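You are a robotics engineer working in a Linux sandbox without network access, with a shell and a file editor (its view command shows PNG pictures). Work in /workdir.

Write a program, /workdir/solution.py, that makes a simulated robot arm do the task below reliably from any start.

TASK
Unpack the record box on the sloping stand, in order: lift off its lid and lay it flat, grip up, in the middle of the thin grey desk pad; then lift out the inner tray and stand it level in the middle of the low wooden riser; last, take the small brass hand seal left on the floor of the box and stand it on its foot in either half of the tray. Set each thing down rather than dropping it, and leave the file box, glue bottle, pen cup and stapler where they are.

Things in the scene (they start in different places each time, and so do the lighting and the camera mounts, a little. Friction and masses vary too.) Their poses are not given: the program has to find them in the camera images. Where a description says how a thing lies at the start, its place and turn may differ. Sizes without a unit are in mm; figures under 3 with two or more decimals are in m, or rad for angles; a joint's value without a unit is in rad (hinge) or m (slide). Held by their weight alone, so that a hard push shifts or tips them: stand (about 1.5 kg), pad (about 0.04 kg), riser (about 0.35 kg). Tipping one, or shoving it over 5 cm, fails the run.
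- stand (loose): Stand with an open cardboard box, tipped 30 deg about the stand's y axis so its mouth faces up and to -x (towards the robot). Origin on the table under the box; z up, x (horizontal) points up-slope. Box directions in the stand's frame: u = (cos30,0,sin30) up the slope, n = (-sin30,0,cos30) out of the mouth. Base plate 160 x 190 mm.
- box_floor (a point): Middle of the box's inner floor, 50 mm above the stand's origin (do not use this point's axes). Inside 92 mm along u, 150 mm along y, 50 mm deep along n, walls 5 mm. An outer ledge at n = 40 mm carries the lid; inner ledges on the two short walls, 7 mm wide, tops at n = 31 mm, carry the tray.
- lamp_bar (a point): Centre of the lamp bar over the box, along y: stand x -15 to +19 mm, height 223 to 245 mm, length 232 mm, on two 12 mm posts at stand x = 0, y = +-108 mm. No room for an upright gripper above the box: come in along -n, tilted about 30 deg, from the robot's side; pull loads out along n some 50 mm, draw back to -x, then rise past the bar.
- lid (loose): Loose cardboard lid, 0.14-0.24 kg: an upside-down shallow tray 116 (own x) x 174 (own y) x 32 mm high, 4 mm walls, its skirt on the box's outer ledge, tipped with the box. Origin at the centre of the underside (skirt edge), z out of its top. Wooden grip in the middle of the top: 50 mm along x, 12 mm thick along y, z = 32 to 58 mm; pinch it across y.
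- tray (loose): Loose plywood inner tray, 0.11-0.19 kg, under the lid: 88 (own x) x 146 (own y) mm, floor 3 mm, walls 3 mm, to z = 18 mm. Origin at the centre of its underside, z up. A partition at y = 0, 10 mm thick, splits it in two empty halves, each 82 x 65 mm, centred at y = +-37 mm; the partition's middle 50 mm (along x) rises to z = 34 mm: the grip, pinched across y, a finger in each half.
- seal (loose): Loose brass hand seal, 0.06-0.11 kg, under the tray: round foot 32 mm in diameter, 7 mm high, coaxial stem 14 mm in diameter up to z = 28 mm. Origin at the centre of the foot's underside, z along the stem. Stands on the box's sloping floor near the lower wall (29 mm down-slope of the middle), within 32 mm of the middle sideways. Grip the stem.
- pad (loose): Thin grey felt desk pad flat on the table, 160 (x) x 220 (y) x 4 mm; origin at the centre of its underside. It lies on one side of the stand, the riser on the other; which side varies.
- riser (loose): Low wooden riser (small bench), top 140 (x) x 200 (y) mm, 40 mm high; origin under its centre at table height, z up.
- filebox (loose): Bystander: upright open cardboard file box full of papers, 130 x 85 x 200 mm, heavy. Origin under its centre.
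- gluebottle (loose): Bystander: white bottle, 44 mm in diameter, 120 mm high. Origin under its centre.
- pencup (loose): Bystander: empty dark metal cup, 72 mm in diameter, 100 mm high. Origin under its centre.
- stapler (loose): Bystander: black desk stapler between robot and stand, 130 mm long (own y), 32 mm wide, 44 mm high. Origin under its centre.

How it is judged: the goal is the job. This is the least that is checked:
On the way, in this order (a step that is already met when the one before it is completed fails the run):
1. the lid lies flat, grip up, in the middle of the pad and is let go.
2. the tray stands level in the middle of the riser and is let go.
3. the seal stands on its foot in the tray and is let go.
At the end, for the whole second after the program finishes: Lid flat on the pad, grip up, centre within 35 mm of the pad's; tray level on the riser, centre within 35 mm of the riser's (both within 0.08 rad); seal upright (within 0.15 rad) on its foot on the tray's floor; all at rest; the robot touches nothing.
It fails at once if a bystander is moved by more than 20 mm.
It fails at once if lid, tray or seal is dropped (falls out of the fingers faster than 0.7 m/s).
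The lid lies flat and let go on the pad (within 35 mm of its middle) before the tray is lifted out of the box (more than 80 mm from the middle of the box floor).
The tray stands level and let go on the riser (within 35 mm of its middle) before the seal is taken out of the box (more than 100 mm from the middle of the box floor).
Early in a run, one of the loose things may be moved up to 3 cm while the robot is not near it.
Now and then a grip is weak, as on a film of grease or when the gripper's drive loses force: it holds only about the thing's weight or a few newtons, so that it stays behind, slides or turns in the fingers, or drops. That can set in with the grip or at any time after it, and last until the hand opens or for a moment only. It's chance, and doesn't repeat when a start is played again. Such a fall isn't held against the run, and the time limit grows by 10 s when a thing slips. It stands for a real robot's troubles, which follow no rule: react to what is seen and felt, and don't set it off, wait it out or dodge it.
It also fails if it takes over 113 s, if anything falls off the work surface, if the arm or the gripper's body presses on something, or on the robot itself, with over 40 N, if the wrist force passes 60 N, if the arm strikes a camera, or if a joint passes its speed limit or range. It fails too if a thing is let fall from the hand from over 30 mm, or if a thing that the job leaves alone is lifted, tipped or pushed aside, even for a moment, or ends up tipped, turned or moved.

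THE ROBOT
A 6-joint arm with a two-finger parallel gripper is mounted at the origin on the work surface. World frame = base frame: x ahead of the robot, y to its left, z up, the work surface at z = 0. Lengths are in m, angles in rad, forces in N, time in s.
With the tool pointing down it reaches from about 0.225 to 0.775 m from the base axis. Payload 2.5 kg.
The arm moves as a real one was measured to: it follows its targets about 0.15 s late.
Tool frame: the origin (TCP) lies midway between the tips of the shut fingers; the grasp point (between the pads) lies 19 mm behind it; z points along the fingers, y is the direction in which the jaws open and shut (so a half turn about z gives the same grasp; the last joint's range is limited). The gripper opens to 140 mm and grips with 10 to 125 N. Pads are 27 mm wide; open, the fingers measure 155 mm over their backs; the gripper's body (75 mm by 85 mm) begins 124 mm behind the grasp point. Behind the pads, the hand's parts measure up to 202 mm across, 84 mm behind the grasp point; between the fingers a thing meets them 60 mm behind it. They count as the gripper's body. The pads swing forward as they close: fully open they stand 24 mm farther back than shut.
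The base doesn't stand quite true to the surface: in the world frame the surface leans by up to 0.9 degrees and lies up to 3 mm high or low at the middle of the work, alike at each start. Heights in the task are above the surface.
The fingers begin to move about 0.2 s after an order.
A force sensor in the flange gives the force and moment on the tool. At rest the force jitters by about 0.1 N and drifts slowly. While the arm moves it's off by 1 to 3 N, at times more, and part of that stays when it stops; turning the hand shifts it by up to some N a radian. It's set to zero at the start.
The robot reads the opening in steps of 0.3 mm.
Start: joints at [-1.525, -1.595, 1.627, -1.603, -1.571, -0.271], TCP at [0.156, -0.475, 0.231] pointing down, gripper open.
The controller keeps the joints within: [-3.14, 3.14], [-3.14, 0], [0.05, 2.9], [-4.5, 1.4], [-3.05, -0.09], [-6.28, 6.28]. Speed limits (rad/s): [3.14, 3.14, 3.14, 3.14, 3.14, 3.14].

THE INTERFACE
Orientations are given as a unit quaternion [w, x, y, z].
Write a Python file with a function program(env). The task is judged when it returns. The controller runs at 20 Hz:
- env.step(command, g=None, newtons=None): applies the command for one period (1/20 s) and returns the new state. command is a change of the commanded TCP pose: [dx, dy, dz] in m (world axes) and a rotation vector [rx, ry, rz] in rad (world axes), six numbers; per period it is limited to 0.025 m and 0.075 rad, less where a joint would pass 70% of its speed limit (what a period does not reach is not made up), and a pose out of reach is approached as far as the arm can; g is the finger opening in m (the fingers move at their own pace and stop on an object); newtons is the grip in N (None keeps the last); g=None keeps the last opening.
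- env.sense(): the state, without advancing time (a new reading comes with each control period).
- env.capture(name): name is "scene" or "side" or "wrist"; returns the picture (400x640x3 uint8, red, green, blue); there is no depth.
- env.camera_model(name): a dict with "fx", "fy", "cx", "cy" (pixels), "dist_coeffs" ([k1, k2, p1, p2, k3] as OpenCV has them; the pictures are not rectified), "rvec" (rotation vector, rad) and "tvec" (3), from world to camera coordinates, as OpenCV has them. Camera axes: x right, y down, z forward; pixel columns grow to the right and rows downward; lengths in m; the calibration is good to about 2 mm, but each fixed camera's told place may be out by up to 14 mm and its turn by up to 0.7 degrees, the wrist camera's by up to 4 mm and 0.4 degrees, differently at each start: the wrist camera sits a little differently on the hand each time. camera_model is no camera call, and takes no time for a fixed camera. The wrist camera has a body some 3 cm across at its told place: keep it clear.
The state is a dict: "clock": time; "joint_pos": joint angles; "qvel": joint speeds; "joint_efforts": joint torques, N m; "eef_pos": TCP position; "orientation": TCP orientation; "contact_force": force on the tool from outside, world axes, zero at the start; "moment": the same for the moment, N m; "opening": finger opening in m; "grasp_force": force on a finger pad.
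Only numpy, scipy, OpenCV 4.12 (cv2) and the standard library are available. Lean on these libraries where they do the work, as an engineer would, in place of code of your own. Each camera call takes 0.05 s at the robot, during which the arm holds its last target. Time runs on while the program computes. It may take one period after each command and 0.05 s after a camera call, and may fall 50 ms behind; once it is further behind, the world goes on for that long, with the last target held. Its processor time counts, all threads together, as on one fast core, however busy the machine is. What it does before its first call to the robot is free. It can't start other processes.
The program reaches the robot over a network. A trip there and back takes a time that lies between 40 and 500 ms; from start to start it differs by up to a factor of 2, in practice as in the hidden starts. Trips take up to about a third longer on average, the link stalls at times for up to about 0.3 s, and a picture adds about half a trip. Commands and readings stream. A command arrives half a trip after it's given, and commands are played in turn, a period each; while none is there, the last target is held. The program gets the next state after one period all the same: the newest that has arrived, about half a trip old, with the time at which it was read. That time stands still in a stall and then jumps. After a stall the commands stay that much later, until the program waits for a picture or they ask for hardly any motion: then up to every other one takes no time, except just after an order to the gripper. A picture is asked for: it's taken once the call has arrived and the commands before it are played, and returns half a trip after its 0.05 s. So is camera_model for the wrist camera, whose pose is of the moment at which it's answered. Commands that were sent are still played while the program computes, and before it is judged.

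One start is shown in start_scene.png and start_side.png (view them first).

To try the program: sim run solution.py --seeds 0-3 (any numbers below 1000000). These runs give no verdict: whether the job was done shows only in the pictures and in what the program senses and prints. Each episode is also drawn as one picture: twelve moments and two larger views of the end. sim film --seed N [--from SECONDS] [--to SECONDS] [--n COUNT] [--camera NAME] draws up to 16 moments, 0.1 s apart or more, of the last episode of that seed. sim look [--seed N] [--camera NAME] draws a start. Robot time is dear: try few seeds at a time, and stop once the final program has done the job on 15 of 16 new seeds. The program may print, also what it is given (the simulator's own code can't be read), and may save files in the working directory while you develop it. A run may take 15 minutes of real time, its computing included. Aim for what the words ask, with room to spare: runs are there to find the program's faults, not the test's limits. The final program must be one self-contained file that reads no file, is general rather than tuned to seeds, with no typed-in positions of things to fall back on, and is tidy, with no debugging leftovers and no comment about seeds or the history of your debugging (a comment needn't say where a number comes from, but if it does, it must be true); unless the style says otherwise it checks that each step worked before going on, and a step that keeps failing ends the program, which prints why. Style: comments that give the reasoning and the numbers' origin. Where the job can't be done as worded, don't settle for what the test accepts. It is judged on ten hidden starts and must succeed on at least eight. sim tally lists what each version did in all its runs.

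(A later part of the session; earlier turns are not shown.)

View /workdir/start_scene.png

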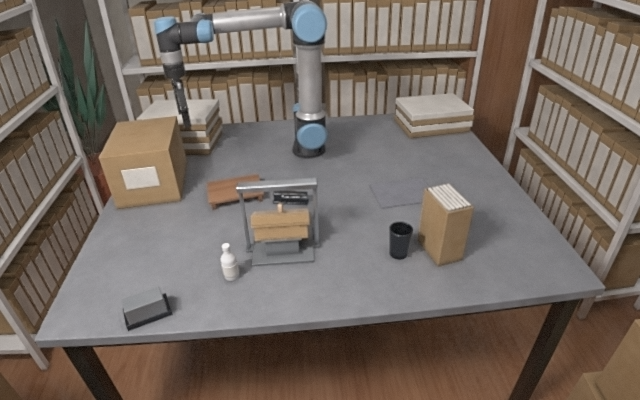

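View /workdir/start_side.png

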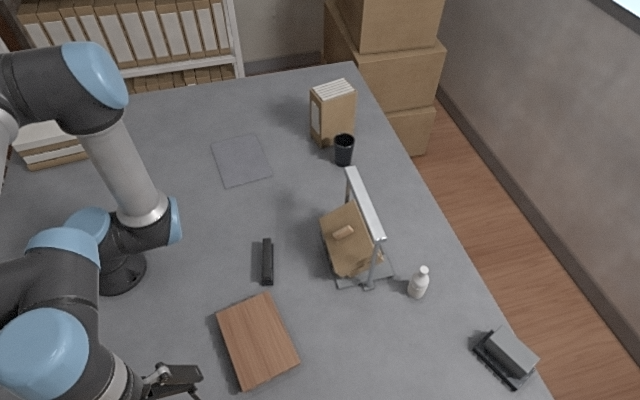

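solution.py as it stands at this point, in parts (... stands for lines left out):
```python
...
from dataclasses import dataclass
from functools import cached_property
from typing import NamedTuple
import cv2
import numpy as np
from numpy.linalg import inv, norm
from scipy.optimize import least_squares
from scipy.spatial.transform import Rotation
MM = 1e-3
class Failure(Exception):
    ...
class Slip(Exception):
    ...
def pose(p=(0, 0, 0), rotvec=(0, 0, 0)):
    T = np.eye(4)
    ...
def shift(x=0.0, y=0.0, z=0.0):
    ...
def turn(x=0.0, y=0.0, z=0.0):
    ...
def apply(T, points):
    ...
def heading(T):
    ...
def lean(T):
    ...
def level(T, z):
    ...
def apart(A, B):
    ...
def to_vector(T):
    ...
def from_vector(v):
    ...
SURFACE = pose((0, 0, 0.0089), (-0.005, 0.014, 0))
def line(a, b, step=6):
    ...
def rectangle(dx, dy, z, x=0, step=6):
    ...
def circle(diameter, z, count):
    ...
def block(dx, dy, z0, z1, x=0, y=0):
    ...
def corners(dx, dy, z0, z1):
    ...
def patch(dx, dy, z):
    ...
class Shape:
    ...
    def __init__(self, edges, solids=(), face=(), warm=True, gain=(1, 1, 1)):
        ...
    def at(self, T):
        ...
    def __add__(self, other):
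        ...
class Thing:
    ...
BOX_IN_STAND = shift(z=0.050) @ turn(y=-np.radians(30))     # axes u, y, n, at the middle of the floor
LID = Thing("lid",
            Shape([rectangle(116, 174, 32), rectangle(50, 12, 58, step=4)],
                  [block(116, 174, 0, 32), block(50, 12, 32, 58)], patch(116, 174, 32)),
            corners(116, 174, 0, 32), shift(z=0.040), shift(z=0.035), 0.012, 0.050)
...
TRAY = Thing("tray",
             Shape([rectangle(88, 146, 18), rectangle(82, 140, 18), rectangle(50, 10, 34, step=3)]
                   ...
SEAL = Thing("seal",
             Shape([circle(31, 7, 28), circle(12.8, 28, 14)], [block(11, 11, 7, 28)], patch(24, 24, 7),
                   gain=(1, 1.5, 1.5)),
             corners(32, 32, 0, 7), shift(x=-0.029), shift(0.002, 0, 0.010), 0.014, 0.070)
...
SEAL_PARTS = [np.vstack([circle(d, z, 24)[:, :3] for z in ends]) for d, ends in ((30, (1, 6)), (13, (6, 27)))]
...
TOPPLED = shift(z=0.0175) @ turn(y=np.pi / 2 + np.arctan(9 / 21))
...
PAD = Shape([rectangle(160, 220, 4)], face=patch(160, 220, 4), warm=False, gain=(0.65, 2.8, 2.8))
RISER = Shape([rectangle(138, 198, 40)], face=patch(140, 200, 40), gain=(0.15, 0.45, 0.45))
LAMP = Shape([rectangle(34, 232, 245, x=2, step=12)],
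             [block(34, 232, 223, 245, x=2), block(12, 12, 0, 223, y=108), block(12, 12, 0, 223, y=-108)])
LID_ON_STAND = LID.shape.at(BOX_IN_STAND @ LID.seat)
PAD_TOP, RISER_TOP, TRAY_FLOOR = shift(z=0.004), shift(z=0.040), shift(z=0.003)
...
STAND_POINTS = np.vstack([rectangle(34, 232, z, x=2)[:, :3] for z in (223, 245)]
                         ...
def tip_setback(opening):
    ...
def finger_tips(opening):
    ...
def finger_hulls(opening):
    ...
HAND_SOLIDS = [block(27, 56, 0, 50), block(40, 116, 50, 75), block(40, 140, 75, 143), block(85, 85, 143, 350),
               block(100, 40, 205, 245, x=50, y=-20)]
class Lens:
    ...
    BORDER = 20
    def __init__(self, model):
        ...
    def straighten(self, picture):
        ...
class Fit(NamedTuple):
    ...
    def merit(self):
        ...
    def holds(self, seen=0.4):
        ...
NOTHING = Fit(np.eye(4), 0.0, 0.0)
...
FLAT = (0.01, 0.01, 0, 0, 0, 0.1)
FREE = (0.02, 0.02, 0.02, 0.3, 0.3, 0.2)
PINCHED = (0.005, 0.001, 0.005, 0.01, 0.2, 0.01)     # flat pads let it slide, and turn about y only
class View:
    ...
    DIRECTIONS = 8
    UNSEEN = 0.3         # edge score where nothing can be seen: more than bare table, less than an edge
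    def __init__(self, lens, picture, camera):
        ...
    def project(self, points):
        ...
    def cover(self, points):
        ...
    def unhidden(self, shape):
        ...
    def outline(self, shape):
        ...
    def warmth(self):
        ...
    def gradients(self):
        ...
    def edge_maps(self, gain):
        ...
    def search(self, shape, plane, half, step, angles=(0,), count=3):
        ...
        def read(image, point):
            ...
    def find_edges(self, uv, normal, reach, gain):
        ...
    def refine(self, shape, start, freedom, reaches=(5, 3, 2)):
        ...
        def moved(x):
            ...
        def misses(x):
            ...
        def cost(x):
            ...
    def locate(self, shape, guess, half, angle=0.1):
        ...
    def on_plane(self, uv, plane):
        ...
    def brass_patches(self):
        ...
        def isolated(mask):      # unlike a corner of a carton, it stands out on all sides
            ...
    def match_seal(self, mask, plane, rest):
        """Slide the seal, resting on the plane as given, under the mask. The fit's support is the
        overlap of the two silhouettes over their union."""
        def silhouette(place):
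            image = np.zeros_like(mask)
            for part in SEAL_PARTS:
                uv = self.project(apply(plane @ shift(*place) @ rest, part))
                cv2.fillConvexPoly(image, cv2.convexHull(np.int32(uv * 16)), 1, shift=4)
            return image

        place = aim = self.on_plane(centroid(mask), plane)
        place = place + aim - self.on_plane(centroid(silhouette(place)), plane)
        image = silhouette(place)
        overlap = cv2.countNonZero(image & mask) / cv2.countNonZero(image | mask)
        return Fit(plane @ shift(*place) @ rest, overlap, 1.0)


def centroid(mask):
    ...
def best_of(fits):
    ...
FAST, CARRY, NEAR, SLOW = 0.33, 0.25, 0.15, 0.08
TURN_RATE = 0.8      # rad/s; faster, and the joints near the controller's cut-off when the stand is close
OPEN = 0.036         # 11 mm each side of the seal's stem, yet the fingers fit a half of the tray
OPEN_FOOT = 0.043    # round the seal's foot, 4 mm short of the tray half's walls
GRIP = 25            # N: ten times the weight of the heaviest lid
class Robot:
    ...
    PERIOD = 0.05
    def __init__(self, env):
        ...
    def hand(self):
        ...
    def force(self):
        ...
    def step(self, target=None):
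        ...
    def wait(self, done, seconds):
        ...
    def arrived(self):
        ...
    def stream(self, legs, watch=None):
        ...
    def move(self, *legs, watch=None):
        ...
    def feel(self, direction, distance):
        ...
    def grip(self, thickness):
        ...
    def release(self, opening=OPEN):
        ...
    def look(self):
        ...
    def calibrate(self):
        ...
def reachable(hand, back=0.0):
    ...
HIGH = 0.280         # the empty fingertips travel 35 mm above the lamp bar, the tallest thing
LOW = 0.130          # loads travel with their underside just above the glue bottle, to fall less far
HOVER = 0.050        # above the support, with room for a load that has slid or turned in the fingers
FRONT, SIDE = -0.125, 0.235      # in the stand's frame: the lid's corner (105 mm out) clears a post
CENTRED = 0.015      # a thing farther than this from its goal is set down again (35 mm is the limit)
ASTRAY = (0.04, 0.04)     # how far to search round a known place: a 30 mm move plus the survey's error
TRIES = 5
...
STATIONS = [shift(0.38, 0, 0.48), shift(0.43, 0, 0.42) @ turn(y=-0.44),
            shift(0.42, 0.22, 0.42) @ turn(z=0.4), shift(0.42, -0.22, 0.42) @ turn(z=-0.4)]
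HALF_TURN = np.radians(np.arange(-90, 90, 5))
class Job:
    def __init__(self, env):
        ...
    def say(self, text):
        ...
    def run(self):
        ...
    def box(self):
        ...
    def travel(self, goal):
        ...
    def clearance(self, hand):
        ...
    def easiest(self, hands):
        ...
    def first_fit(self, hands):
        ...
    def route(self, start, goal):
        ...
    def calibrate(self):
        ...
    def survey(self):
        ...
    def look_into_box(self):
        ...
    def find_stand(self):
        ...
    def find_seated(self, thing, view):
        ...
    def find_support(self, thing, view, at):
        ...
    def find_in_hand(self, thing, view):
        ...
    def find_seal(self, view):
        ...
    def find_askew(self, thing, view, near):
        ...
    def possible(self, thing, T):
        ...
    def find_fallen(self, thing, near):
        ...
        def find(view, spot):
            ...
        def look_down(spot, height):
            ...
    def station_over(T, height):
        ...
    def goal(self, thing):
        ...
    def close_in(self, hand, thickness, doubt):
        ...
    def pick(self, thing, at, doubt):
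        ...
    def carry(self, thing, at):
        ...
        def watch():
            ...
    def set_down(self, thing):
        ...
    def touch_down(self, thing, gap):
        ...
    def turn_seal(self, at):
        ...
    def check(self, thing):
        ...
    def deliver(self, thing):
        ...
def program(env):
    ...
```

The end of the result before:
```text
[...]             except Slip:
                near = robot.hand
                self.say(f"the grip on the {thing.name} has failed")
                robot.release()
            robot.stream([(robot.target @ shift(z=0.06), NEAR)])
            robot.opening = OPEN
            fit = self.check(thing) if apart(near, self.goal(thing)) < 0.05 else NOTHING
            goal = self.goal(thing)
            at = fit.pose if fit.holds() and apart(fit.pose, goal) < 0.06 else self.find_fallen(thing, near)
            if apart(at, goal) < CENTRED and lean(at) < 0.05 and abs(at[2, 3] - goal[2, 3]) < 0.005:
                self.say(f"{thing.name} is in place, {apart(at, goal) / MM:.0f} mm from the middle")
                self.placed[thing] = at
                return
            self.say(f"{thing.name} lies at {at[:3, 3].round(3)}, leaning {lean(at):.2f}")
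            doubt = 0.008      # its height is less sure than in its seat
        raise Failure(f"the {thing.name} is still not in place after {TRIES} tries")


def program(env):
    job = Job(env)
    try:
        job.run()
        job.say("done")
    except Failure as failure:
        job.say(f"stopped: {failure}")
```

```bash
cd /workdir && rm -f m1.png m2.png m3.png && python3 - <<'E'
s=open('solution.py').read()
old="""        place = aim = self.on_plane(centroid(mask), plane)
        place = place + aim - self.on_plane(centroid(silhouette(place)), plane)
"""
new="""        # The seal's height shifts its silhouette off its foot: draw it once, and correct by the miss.
        aim = self.on_plane(centroid(mask), plane)
        place = 2 * aim - self.on_plane(centroid(silhouette(aim)), plane)
"""
assert old in s
open('solution.py','w').write(s.replace(old,new))
E
sim run solution.py --seeds 100-103
```

```text
seed 100: ran (59.69 s, 2.84 s of it while the program computed)
  peaks (forces smoothed over 0.04 s; joint_speed as a share of its limit): {'wrist_N': 17.51, 'joint_speed': 0.43}
  printed:
      6.0 s  stand at [0.621 0.027], turned -0.18
      6.0 s  riser at [0.404 0.35 ], turned -0.09
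      6.0 s  pad at [ 0.513 -0.383], turned -0.01
     19.9 s  lid touches +1.4 mm from the expected height
     22.6 s  lid is in place, 1 mm from the middle
     36.4 s  tray touches +0.1 mm from the expected height
     39.3 s  tray is in place, 1 mm from the middle
     55.5 s  seal touches -1.3 mm from the expected height
     58.1 s  seal is in place, 1 mm from the middle
     58.1 s  done
seed 101: ran (64.43 s, 2.99 s of it while the program computed)
  peaks (forces smoothed over 0.04 s; joint_speed as a share of its limit): {'wrist_N': 15.1, 'joint_speed': 0.45}
  printed:
      6.3 s  stand at [0.62  0.011], turned 0.45
      6.3 s  riser at [0.493 0.438], turned -0.11
      6.3 s  pad at [ 0.424 -0.276], turned -0.08
     20.0 s  lid touches +0.5 mm from the expected height
     22.9 s  lid is in place, 0 mm from the middle
     38.9 s  tray touches -3.8 mm from the expected height
     41.9 s  tray is in place, 0 mm from the middle
     59.6 s  seal touches +1.4 mm from the expected height
     62.4 s  seal is in place, 1 mm from the middle
     62.4 s  done
seed 102: ran (76.38 s, 3.32 s of it while the program computed)
  peaks (forces smoothed over 0.04 s; joint_speed as a share of its limit): {'wrist_N': 14.71, 'joint_speed': 0.47}
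  printed:
      8.7 s  stand at [0.505 0.04 ], turned 0.07
      8.7 s  riser at [0.616 0.294], turned -0.19
      8.7 s  pad at [ 0.418 -0.329], turned 0.09
     22.4 s  lid touches +1.0 mm from the expected height
     25.4 s  lid is in place, 1 mm from the middle
     39.4 s  tray touches +1.0 mm from the expected height
     42.5 s  tray is in place, 1 mm from the middle
     53.5 s  the grip on the seal has failed
     56.2 s  seal lies at [0.481 0.039 0.037], leaning 0.52
     72.1 s  seal touches -2.7 mm from the expected height
     74.8 s  seal is in place, 1 mm from the middle
     74.8 s  done
seed 103: ran (53.77 s, 1.82 s of it while the program computed)
  peaks (forces smoothed over 0.04 s; joint_speed as a share of its limit): {'wrist_N': 17.94, 'joint_speed': 0.59}
  printed:
      3.4 s  stand at [ 0.468 -0.142], turned 0.20
      3.4 s  riser at [0.378 0.265], turned -0.07
      3.4 s  pad at [ 0.514 -0.425], turned 0.05
     16.1 s  lid touches +1.1 mm from the expected height
     18.7 s  lid is in place, 2 mm from the middle
     31.7 s  tray touches -0.0 mm from the expected height
     34.4 s  tray is in place, 1 mm from the middle
     49.7 s  seal touches +1.3 mm from the expected height
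     52.2 s  seal is in place, 1 mm from the middle
     52.2 s  done
seed 100 drawn, picture: /workdir/pics/film_47_100.png
seed 101 drawn, picture: /workdir/pics/film_47_101.png
seed 102 drawn, picture: /workdir/pics/film_47_102.png
seed 103 drawn, picture: /workdir/pics/film_47_103.png
4 run
```

View /workdir/pics/film_47_100.png

View /workdir/pics/film_47_101.png

View /workdir/pics/film_47_102.png

View /workdir/pics/film_47_103.png

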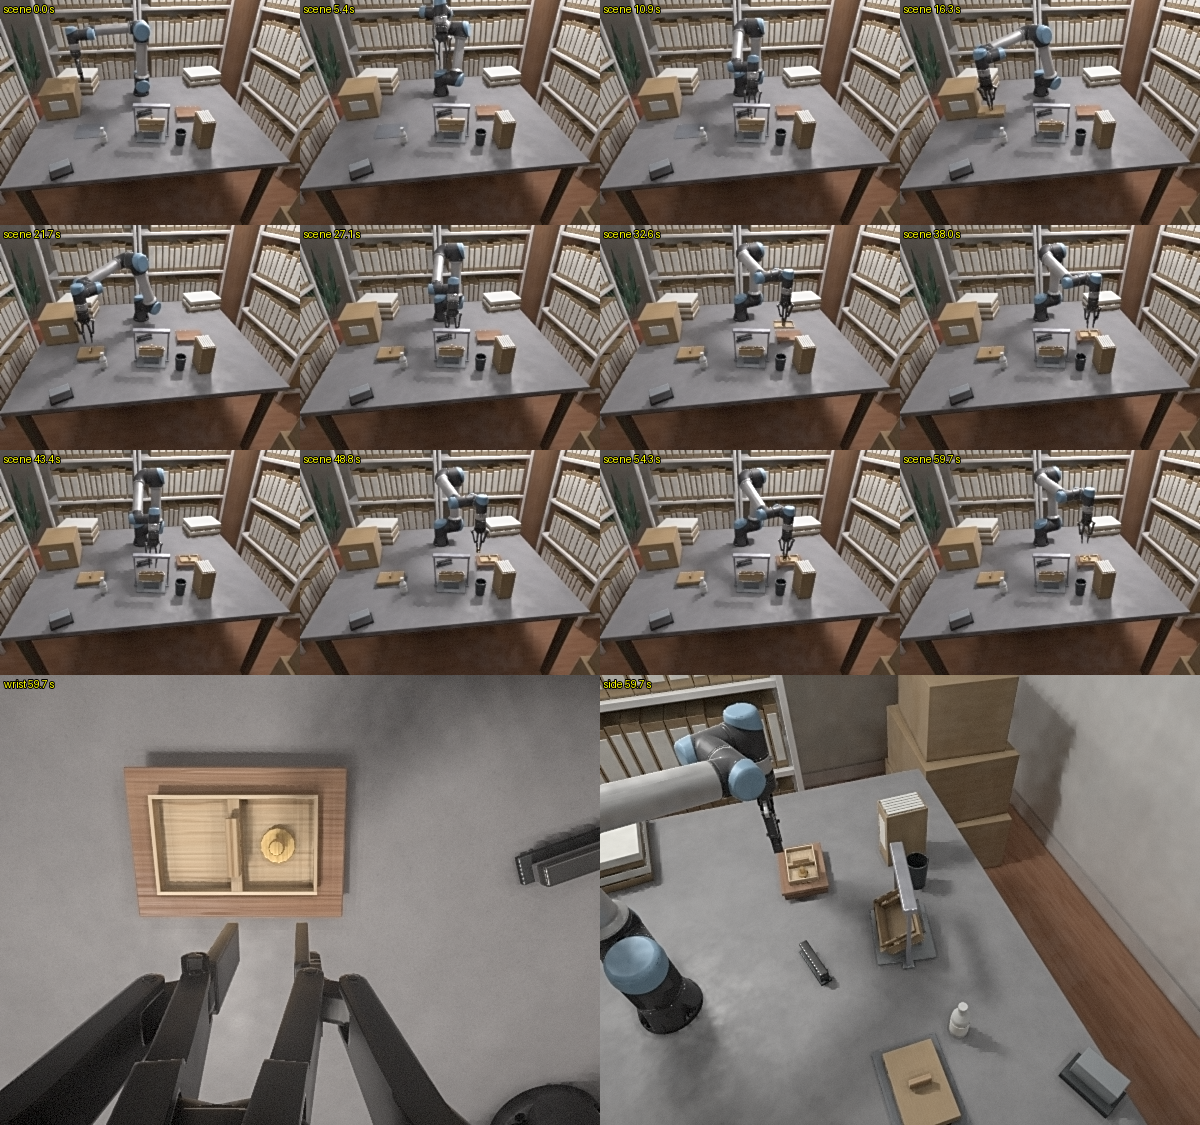

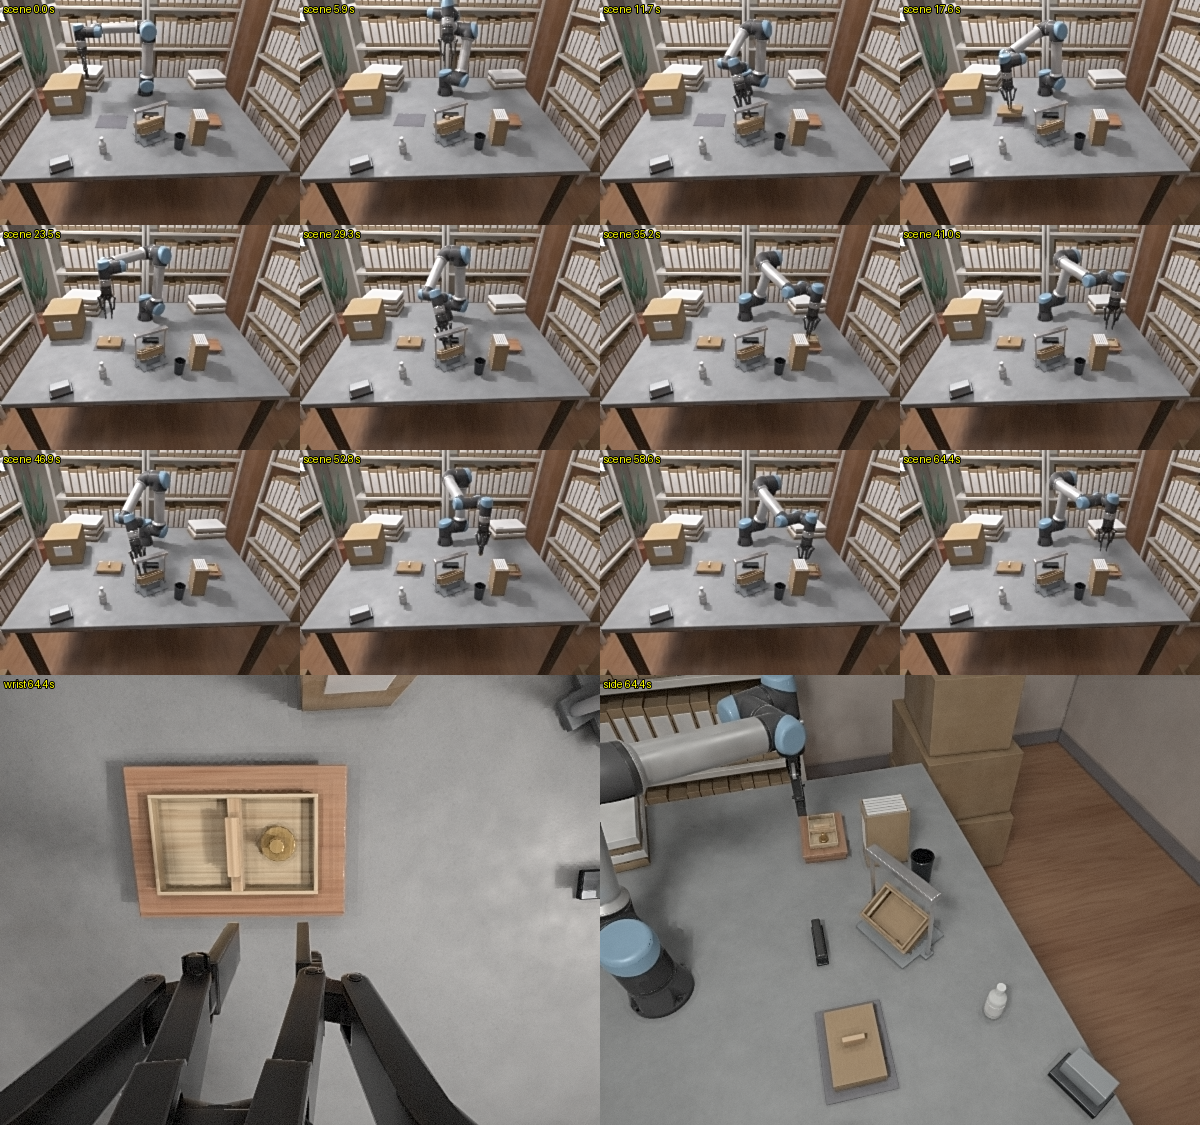

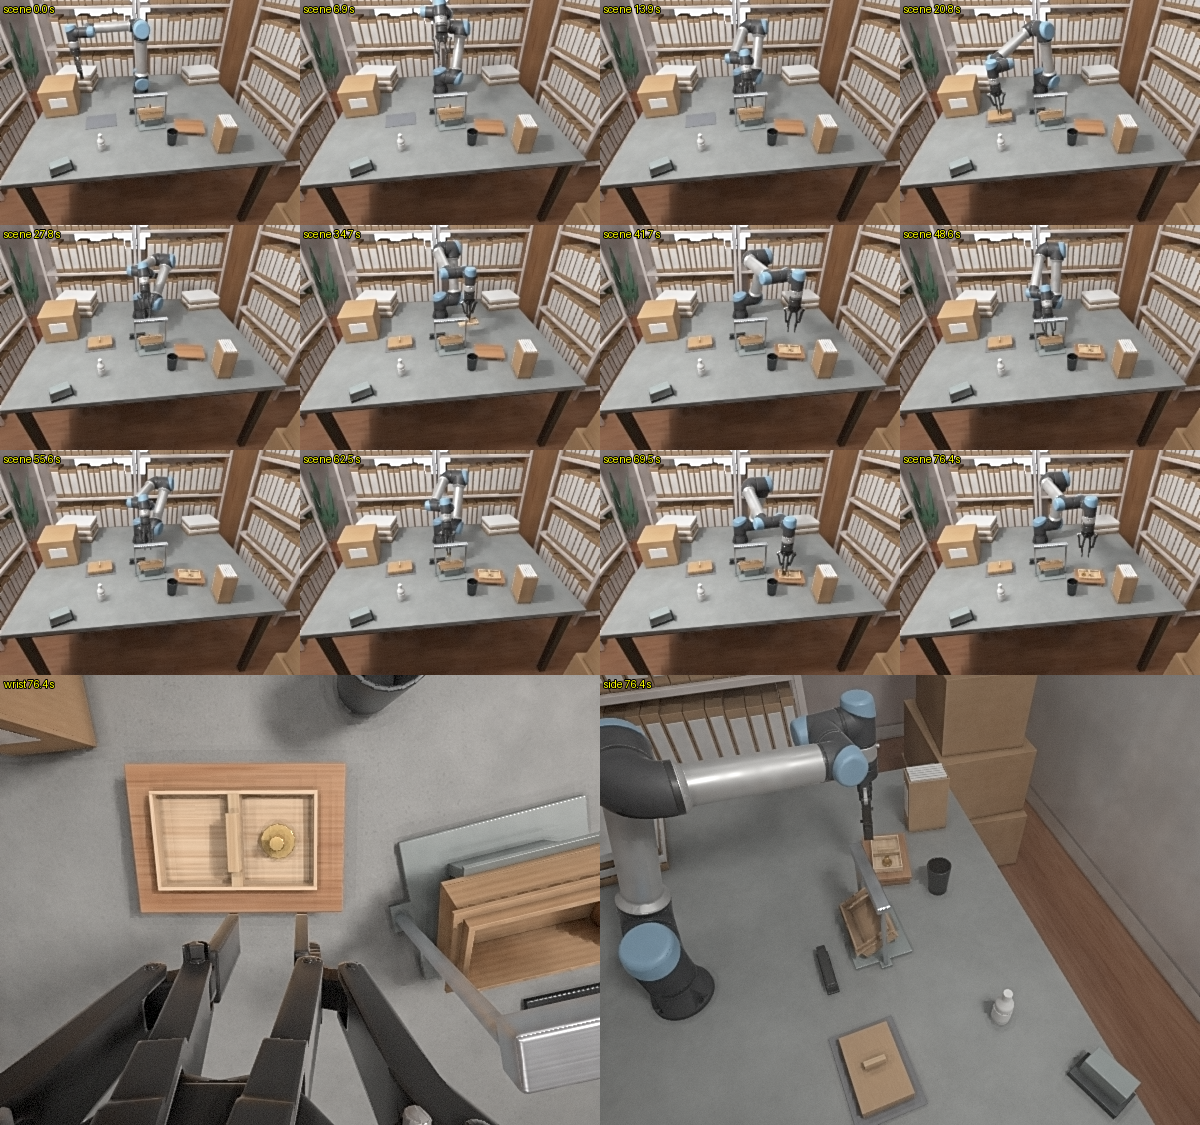

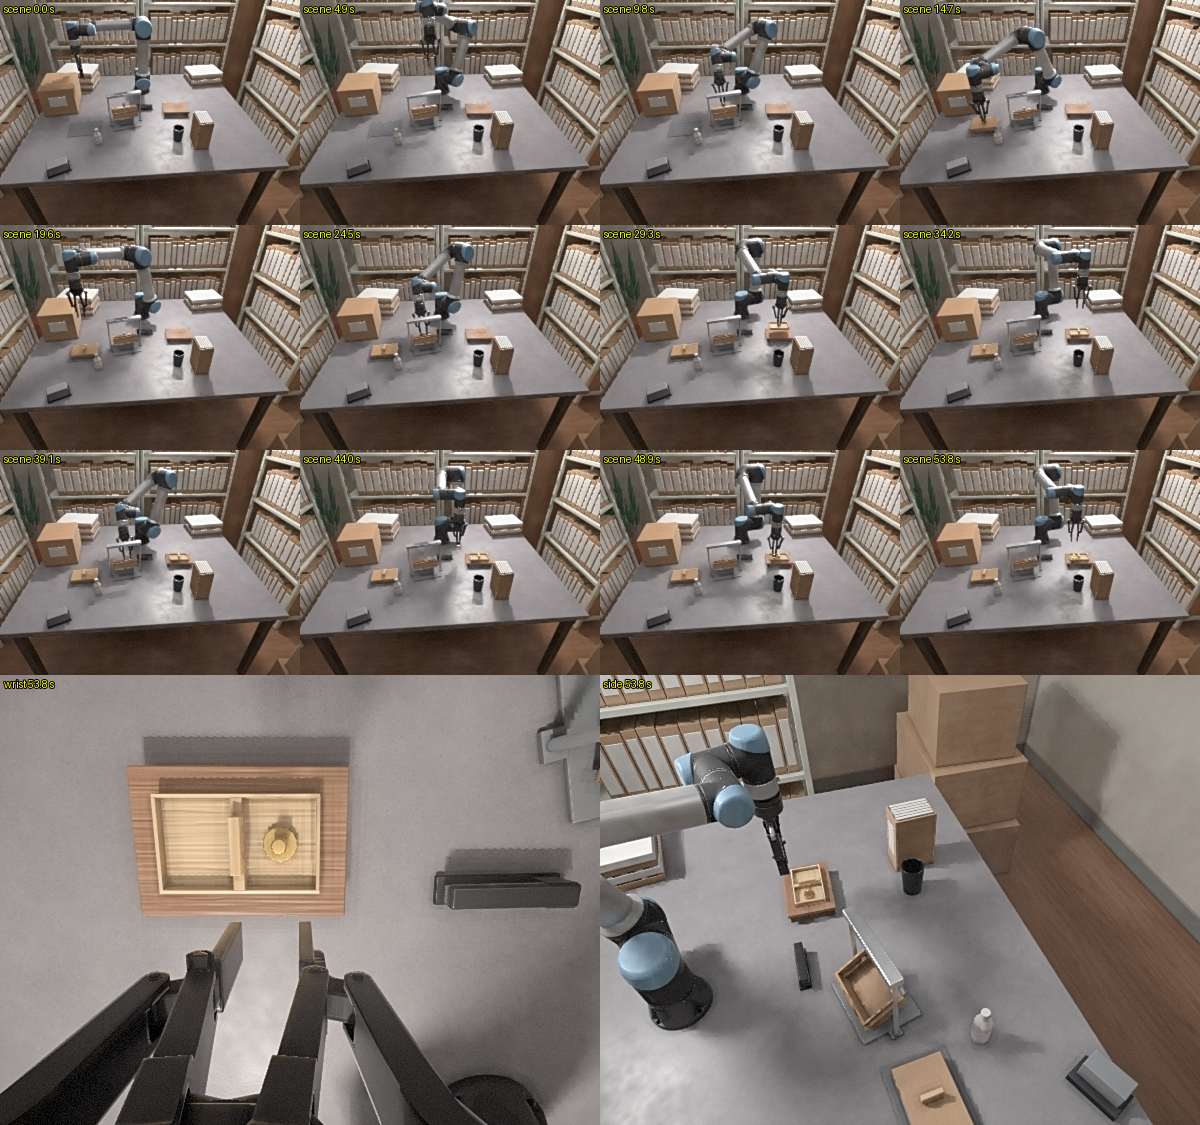

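```bash
cd /workdir && sim film --seed 102 --from 49.5 --to 55 --n 12 --camera wrist
```

```bash
cd /workdir && sim run solution.py --seeds 104-107
```

```text
picture: /workdir/pics/part_3_102.png
```

```text
seed 104: ran (55.98 s, 2.1 s of it while the program computed)
  peaks (forces smoothed over 0.04 s; joint_speed as a share of its limit): {'wrist_N': 12.36, 'joint_speed': 0.44}
  printed:
      5.4 s  stand at [0.51  0.014], turned -0.03
      5.4 s  riser at [ 0.538 -0.318], turned -0.19
      5.4 s  pad at [0.505 0.436], turned 0.01
     18.1 s  lid touches +0.9 mm from the expected height
     20.7 s  lid is in place, 2 mm from the middle
     33.9 s  tray touches +1.5 mm from the expected height
     36.6 s  tray is in place, 2 mm from the middle
     51.9 s  seal touches +0.3 mm from the expected height
     54.4 s  seal is in place, 2 mm from the middle
     54.4 s  done
seed 105: ran (58.73 s, 2.52 s of it while the program computed)
  peaks (forces smoothed over 0.04 s; joint_speed as a share of its limit): {'wrist_N': 14.98, 'joint_speed': 0.42}
  printed:
      5.8 s  stand at [0.628 0.06 ], turned 0.06
      5.8 s  riser at [ 0.544 -0.448], turned -0.06
      5.8 s  pad at [0.461 0.308], turned 0.10
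     19.0 s  lid touches -0.2 mm from the expected height
     21.8 s  lid is in place, 4 mm from the middle
     35.1 s  tray touches +1.2 mm from the expected height
     38.0 s  tray is in place, 2 mm from the middle
     54.5 s  seal touches +0.2 mm from the expected height
     57.1 s  seal is in place, 1 mm from the middle
     57.1 s  done
seed 106: ran (60.99 s, 3.77 s of it while the program computed)
  peaks (forces smoothed over 0.04 s; joint_speed as a share of its limit): {'wrist_N': 13.81, 'joint_speed': 0.48}
  printed:
     11.3 s  stand at [ 0.498 -0.074], turned -0.14
     11.3 s  riser at [ 0.546 -0.449], turned -0.18
     11.3 s  pad at [0.525 0.26 ], turned 0.07
     23.8 s  lid touches +0.1 mm from the expected height
     26.4 s  lid is in place, 0 mm from the middle
     39.1 s  tray touches +1.4 mm from the expected height
     41.8 s  tray is in place, 1 mm from the middle
     57.0 s  seal touches +0.8 mm from the expected height
     59.5 s  seal is in place, 1 mm from the middle
     59.5 s  done
seed 107: ran (54.63 s, 2.08 s of it while the program computed)
  peaks (forces smoothed over 0.04 s; joint_speed as a share of its limit): {'wrist_N': 13.39, 'joint_speed': 0.48}
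  printed:
      3.4 s  stand at [ 0.522 -0.009], turned 0.02
      3.4 s  riser at [0.388 0.416], turned -0.12
      3.4 s  pad at [ 0.531 -0.34 ], turned 0.15
     16.4 s  lid touches +1.1 mm from the expected height
     19.0 s  lid is in place, 2 mm from the middle
     32.2 s  tray touches -0.3 mm from the expected height
     34.9 s  tray is in place, 2 mm from the middle
     50.5 s  seal touches +0.5 mm from the expected height
     53.0 s  seal is in place, 1 mm from the middle
     53.0 s  done
seed 104 drawn, picture: /workdir/pics/film_51_104.png
seed 105 drawn, picture: /workdir/pics/film_51_105.png
seed 106 drawn, picture: /workdir/pics/film_51_106.png
seed 107 drawn, picture: /workdir/pics/film_51_107.png
4 run
```

View /workdir/pics/part_3_102.png

View /workdir/pics/film_51_104.png

View /workdir/pics/film_51_105.png

View /workdir/pics/film_51_106.png

View /workdir/pics/film_51_107.png

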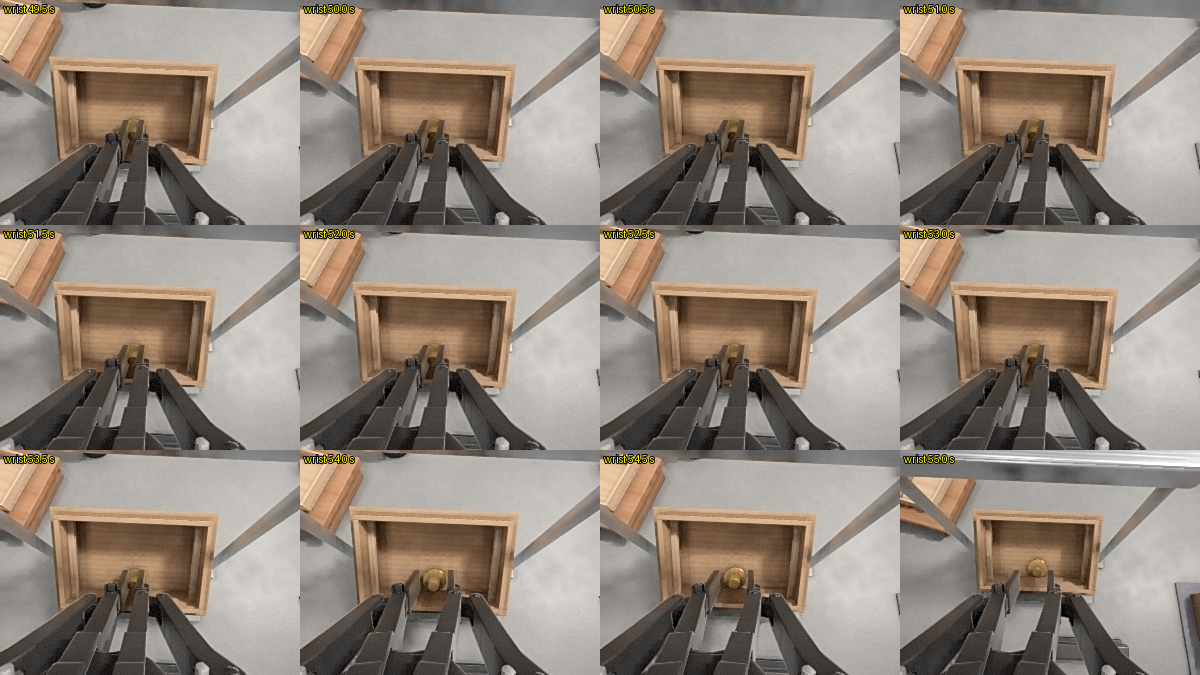

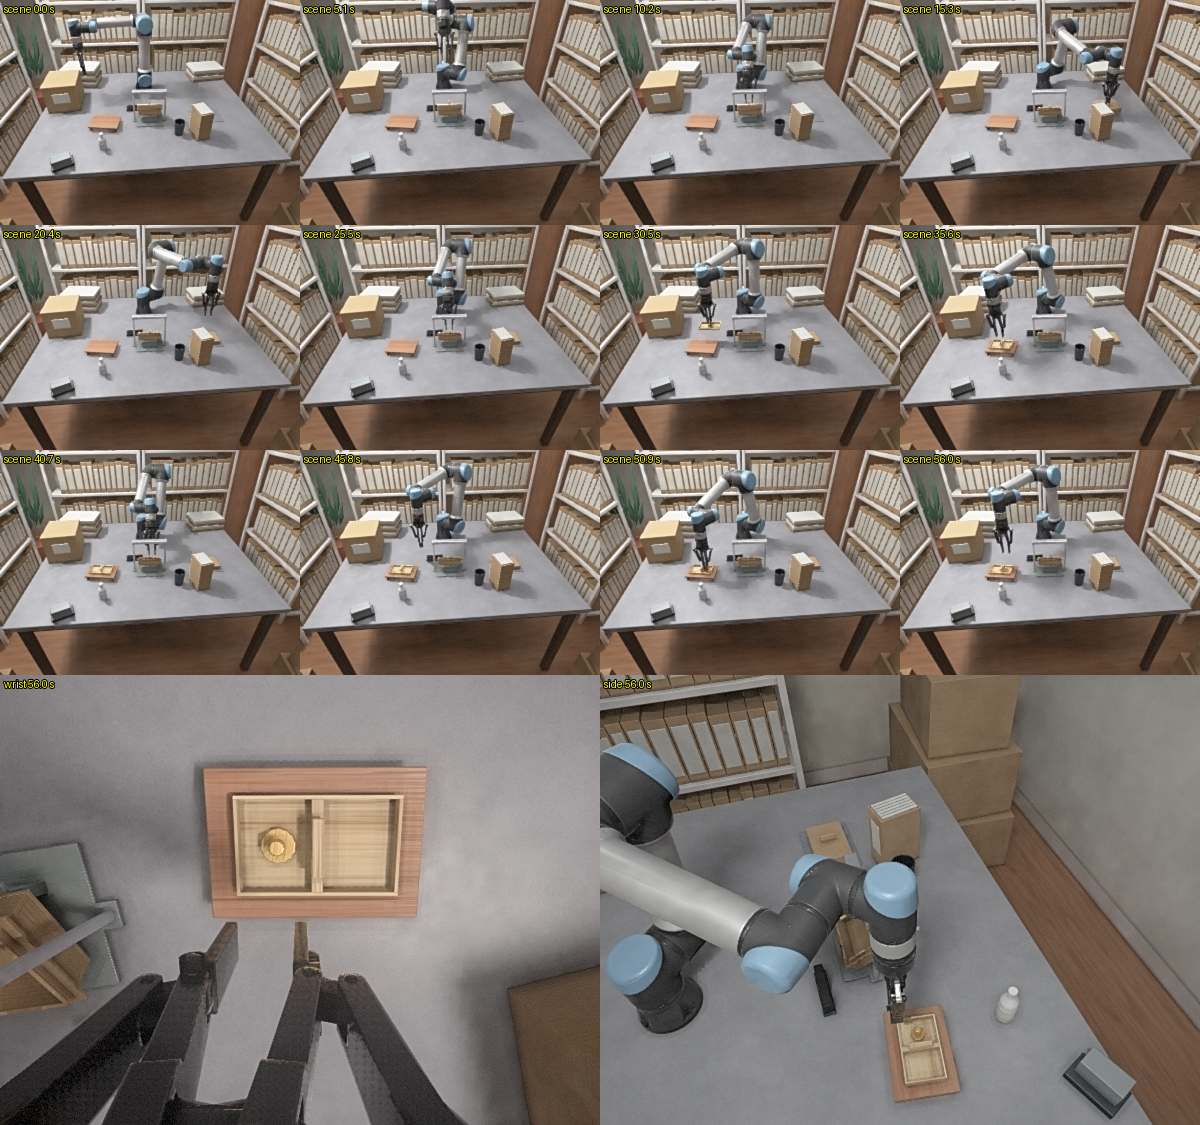

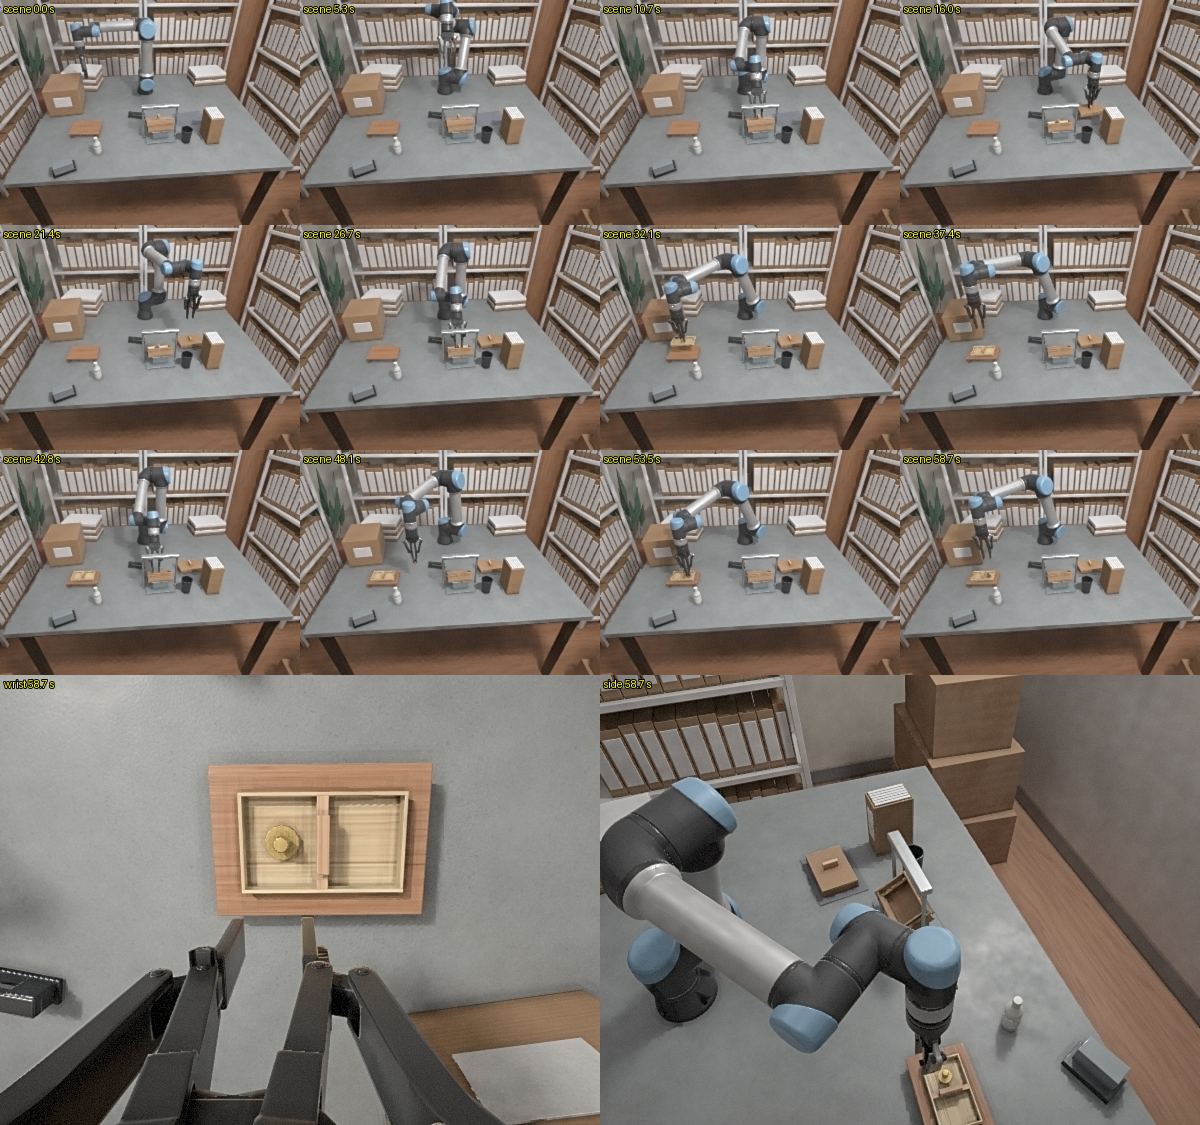

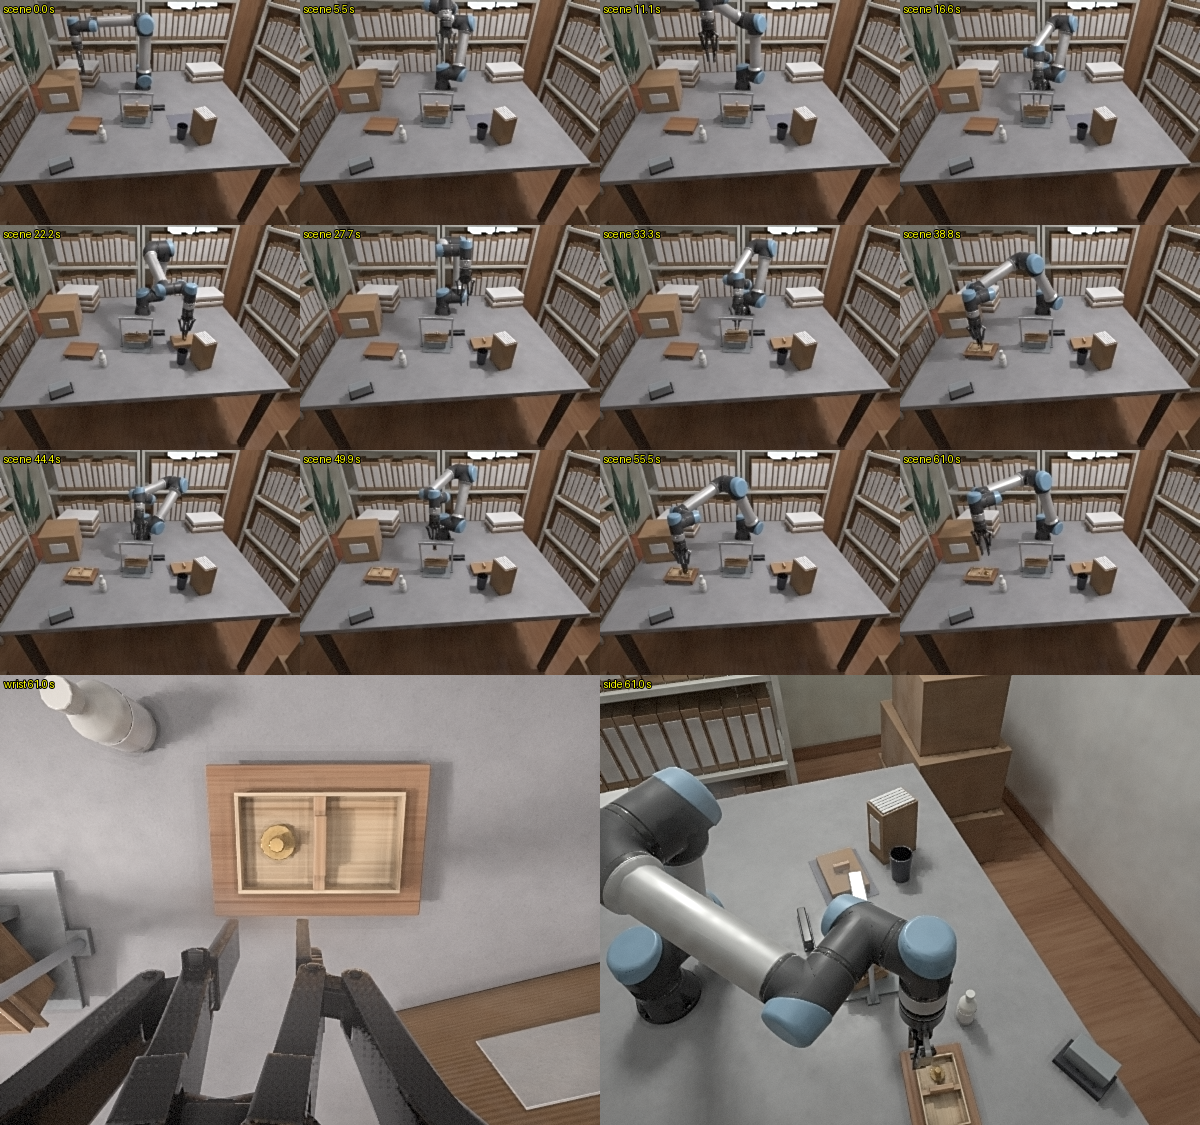

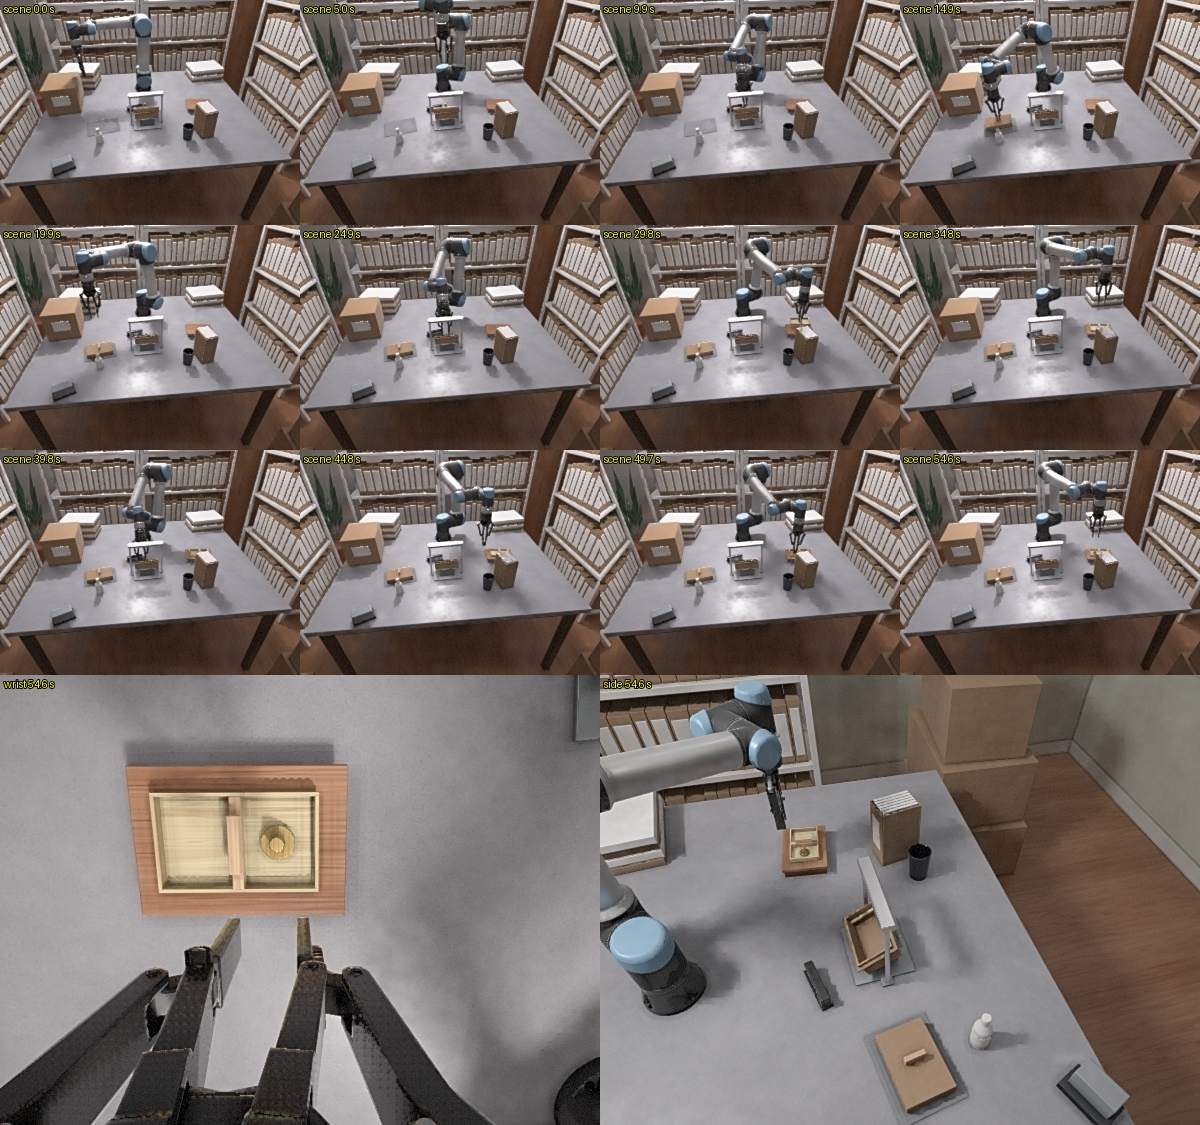

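```bash
cd /workdir && sim run solution.py --seeds 108-111
```

```text
seed 108: ran (53.57 s, 2.18 s of it while the program computed)
  peaks (forces smoothed over 0.04 s; joint_speed as a share of its limit): {'wrist_N': 16.56, 'joint_speed': 0.38}
  printed:
      5.2 s  stand at [ 0.7  -0.08], turned 0.10
      5.2 s  riser at [ 0.464 -0.37 ], turned 0.15
      5.2 s  pad at [0.403 0.211], turned 0.12
     17.8 s  lid touches +0.1 mm from the expected height
     20.4 s  lid is in place, 2 mm from the middle
     32.6 s  tray touches +1.3 mm from the expected height
     35.3 s  tray is in place, 4 mm from the middle
     49.6 s  seal touches +0.1 mm from the expected height
     52.1 s  seal is in place, 2 mm from the middle
     52.1 s  done
seed 109: ran (56.09 s, 2.43 s of it while the program computed)
  peaks (forces smoothed over 0.04 s; joint_speed as a share of its limit): {'wrist_N': 17.13, 'joint_speed': 0.43}
  printed:
      5.5 s  stand at [ 0.673 -0.059], turned -0.43
      5.5 s  riser at [ 0.372 -0.285], turned 0.09
      5.5 s  pad at [0.573 0.39 ], turned 0.04
     18.5 s  lid touches -0.7 mm from the expected height
     21.1 s  lid is in place, 2 mm from the middle
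     34.2 s  tray touches -0.6 mm from the expected height
     37.0 s  tray is in place, 3 mm from the middle
     52.0 s  seal touches +0.6 mm from the expected height
     54.5 s  seal is in place, 4 mm from the middle
     54.5 s  done
seed 110: ran (73.42 s, 3.62 s of it while the program computed)
  peaks (forces smoothed over 0.04 s; joint_speed as a share of its limit): {'wrist_N': 12.6, 'joint_speed': 0.38}
  printed:
     11.2 s  stand at [0.716 0.041], turned 0.31
     11.2 s  riser at [0.551 0.347], turned 0.12
     11.2 s  pad at [ 0.531 -0.208], turned -0.06
     23.9 s  lid touches +0.8 mm from the expected height
     26.6 s  lid is in place, 1 mm from the middle
     36.6 s  the grip on the tray has failed
     40.2 s  tray lies at [0.696 0.041 0.077], leaning 0.52
     51.0 s  tray touches +0.5 mm from the expected height
     53.9 s  tray is in place, 1 mm from the middle
     69.3 s  seal touches +0.4 mm from the expected height
     71.9 s  seal is in place, 0 mm from the middle
     71.9 s  done
seed 111: ran (58.28 s, 3.03 s of it while the program computed)
  peaks (forces smoothed over 0.04 s; joint_speed as a share of its limit): {'wrist_N': 18.56, 'joint_speed': 0.69}
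  printed:
      8.0 s  stand at [0.473 0.035], turned 0.48
      8.0 s  riser at [0.366 0.262], turned -0.03
      8.0 s  pad at [ 0.459 -0.242], turned -0.19
     19.9 s  lid touches +1.1 mm from the expected height
     22.5 s  lid is in place, 2 mm from the middle
     35.1 s  tray touches -0.2 mm from the expected height
     37.8 s  tray is in place, 1 mm from the middle
     54.3 s  seal touches +1.4 mm from the expected height
     56.8 s  seal is in place, 2 mm from the middle
     56.8 s  done
seed 108 drawn, picture: /workdir/pics/film_55_108.png
seed 109 drawn, picture: /workdir/pics/film_55_109.png
seed 110 drawn, picture: /workdir/pics/film_55_110.png
seed 111 drawn, picture: /workdir/pics/film_55_111.png
4 run
```

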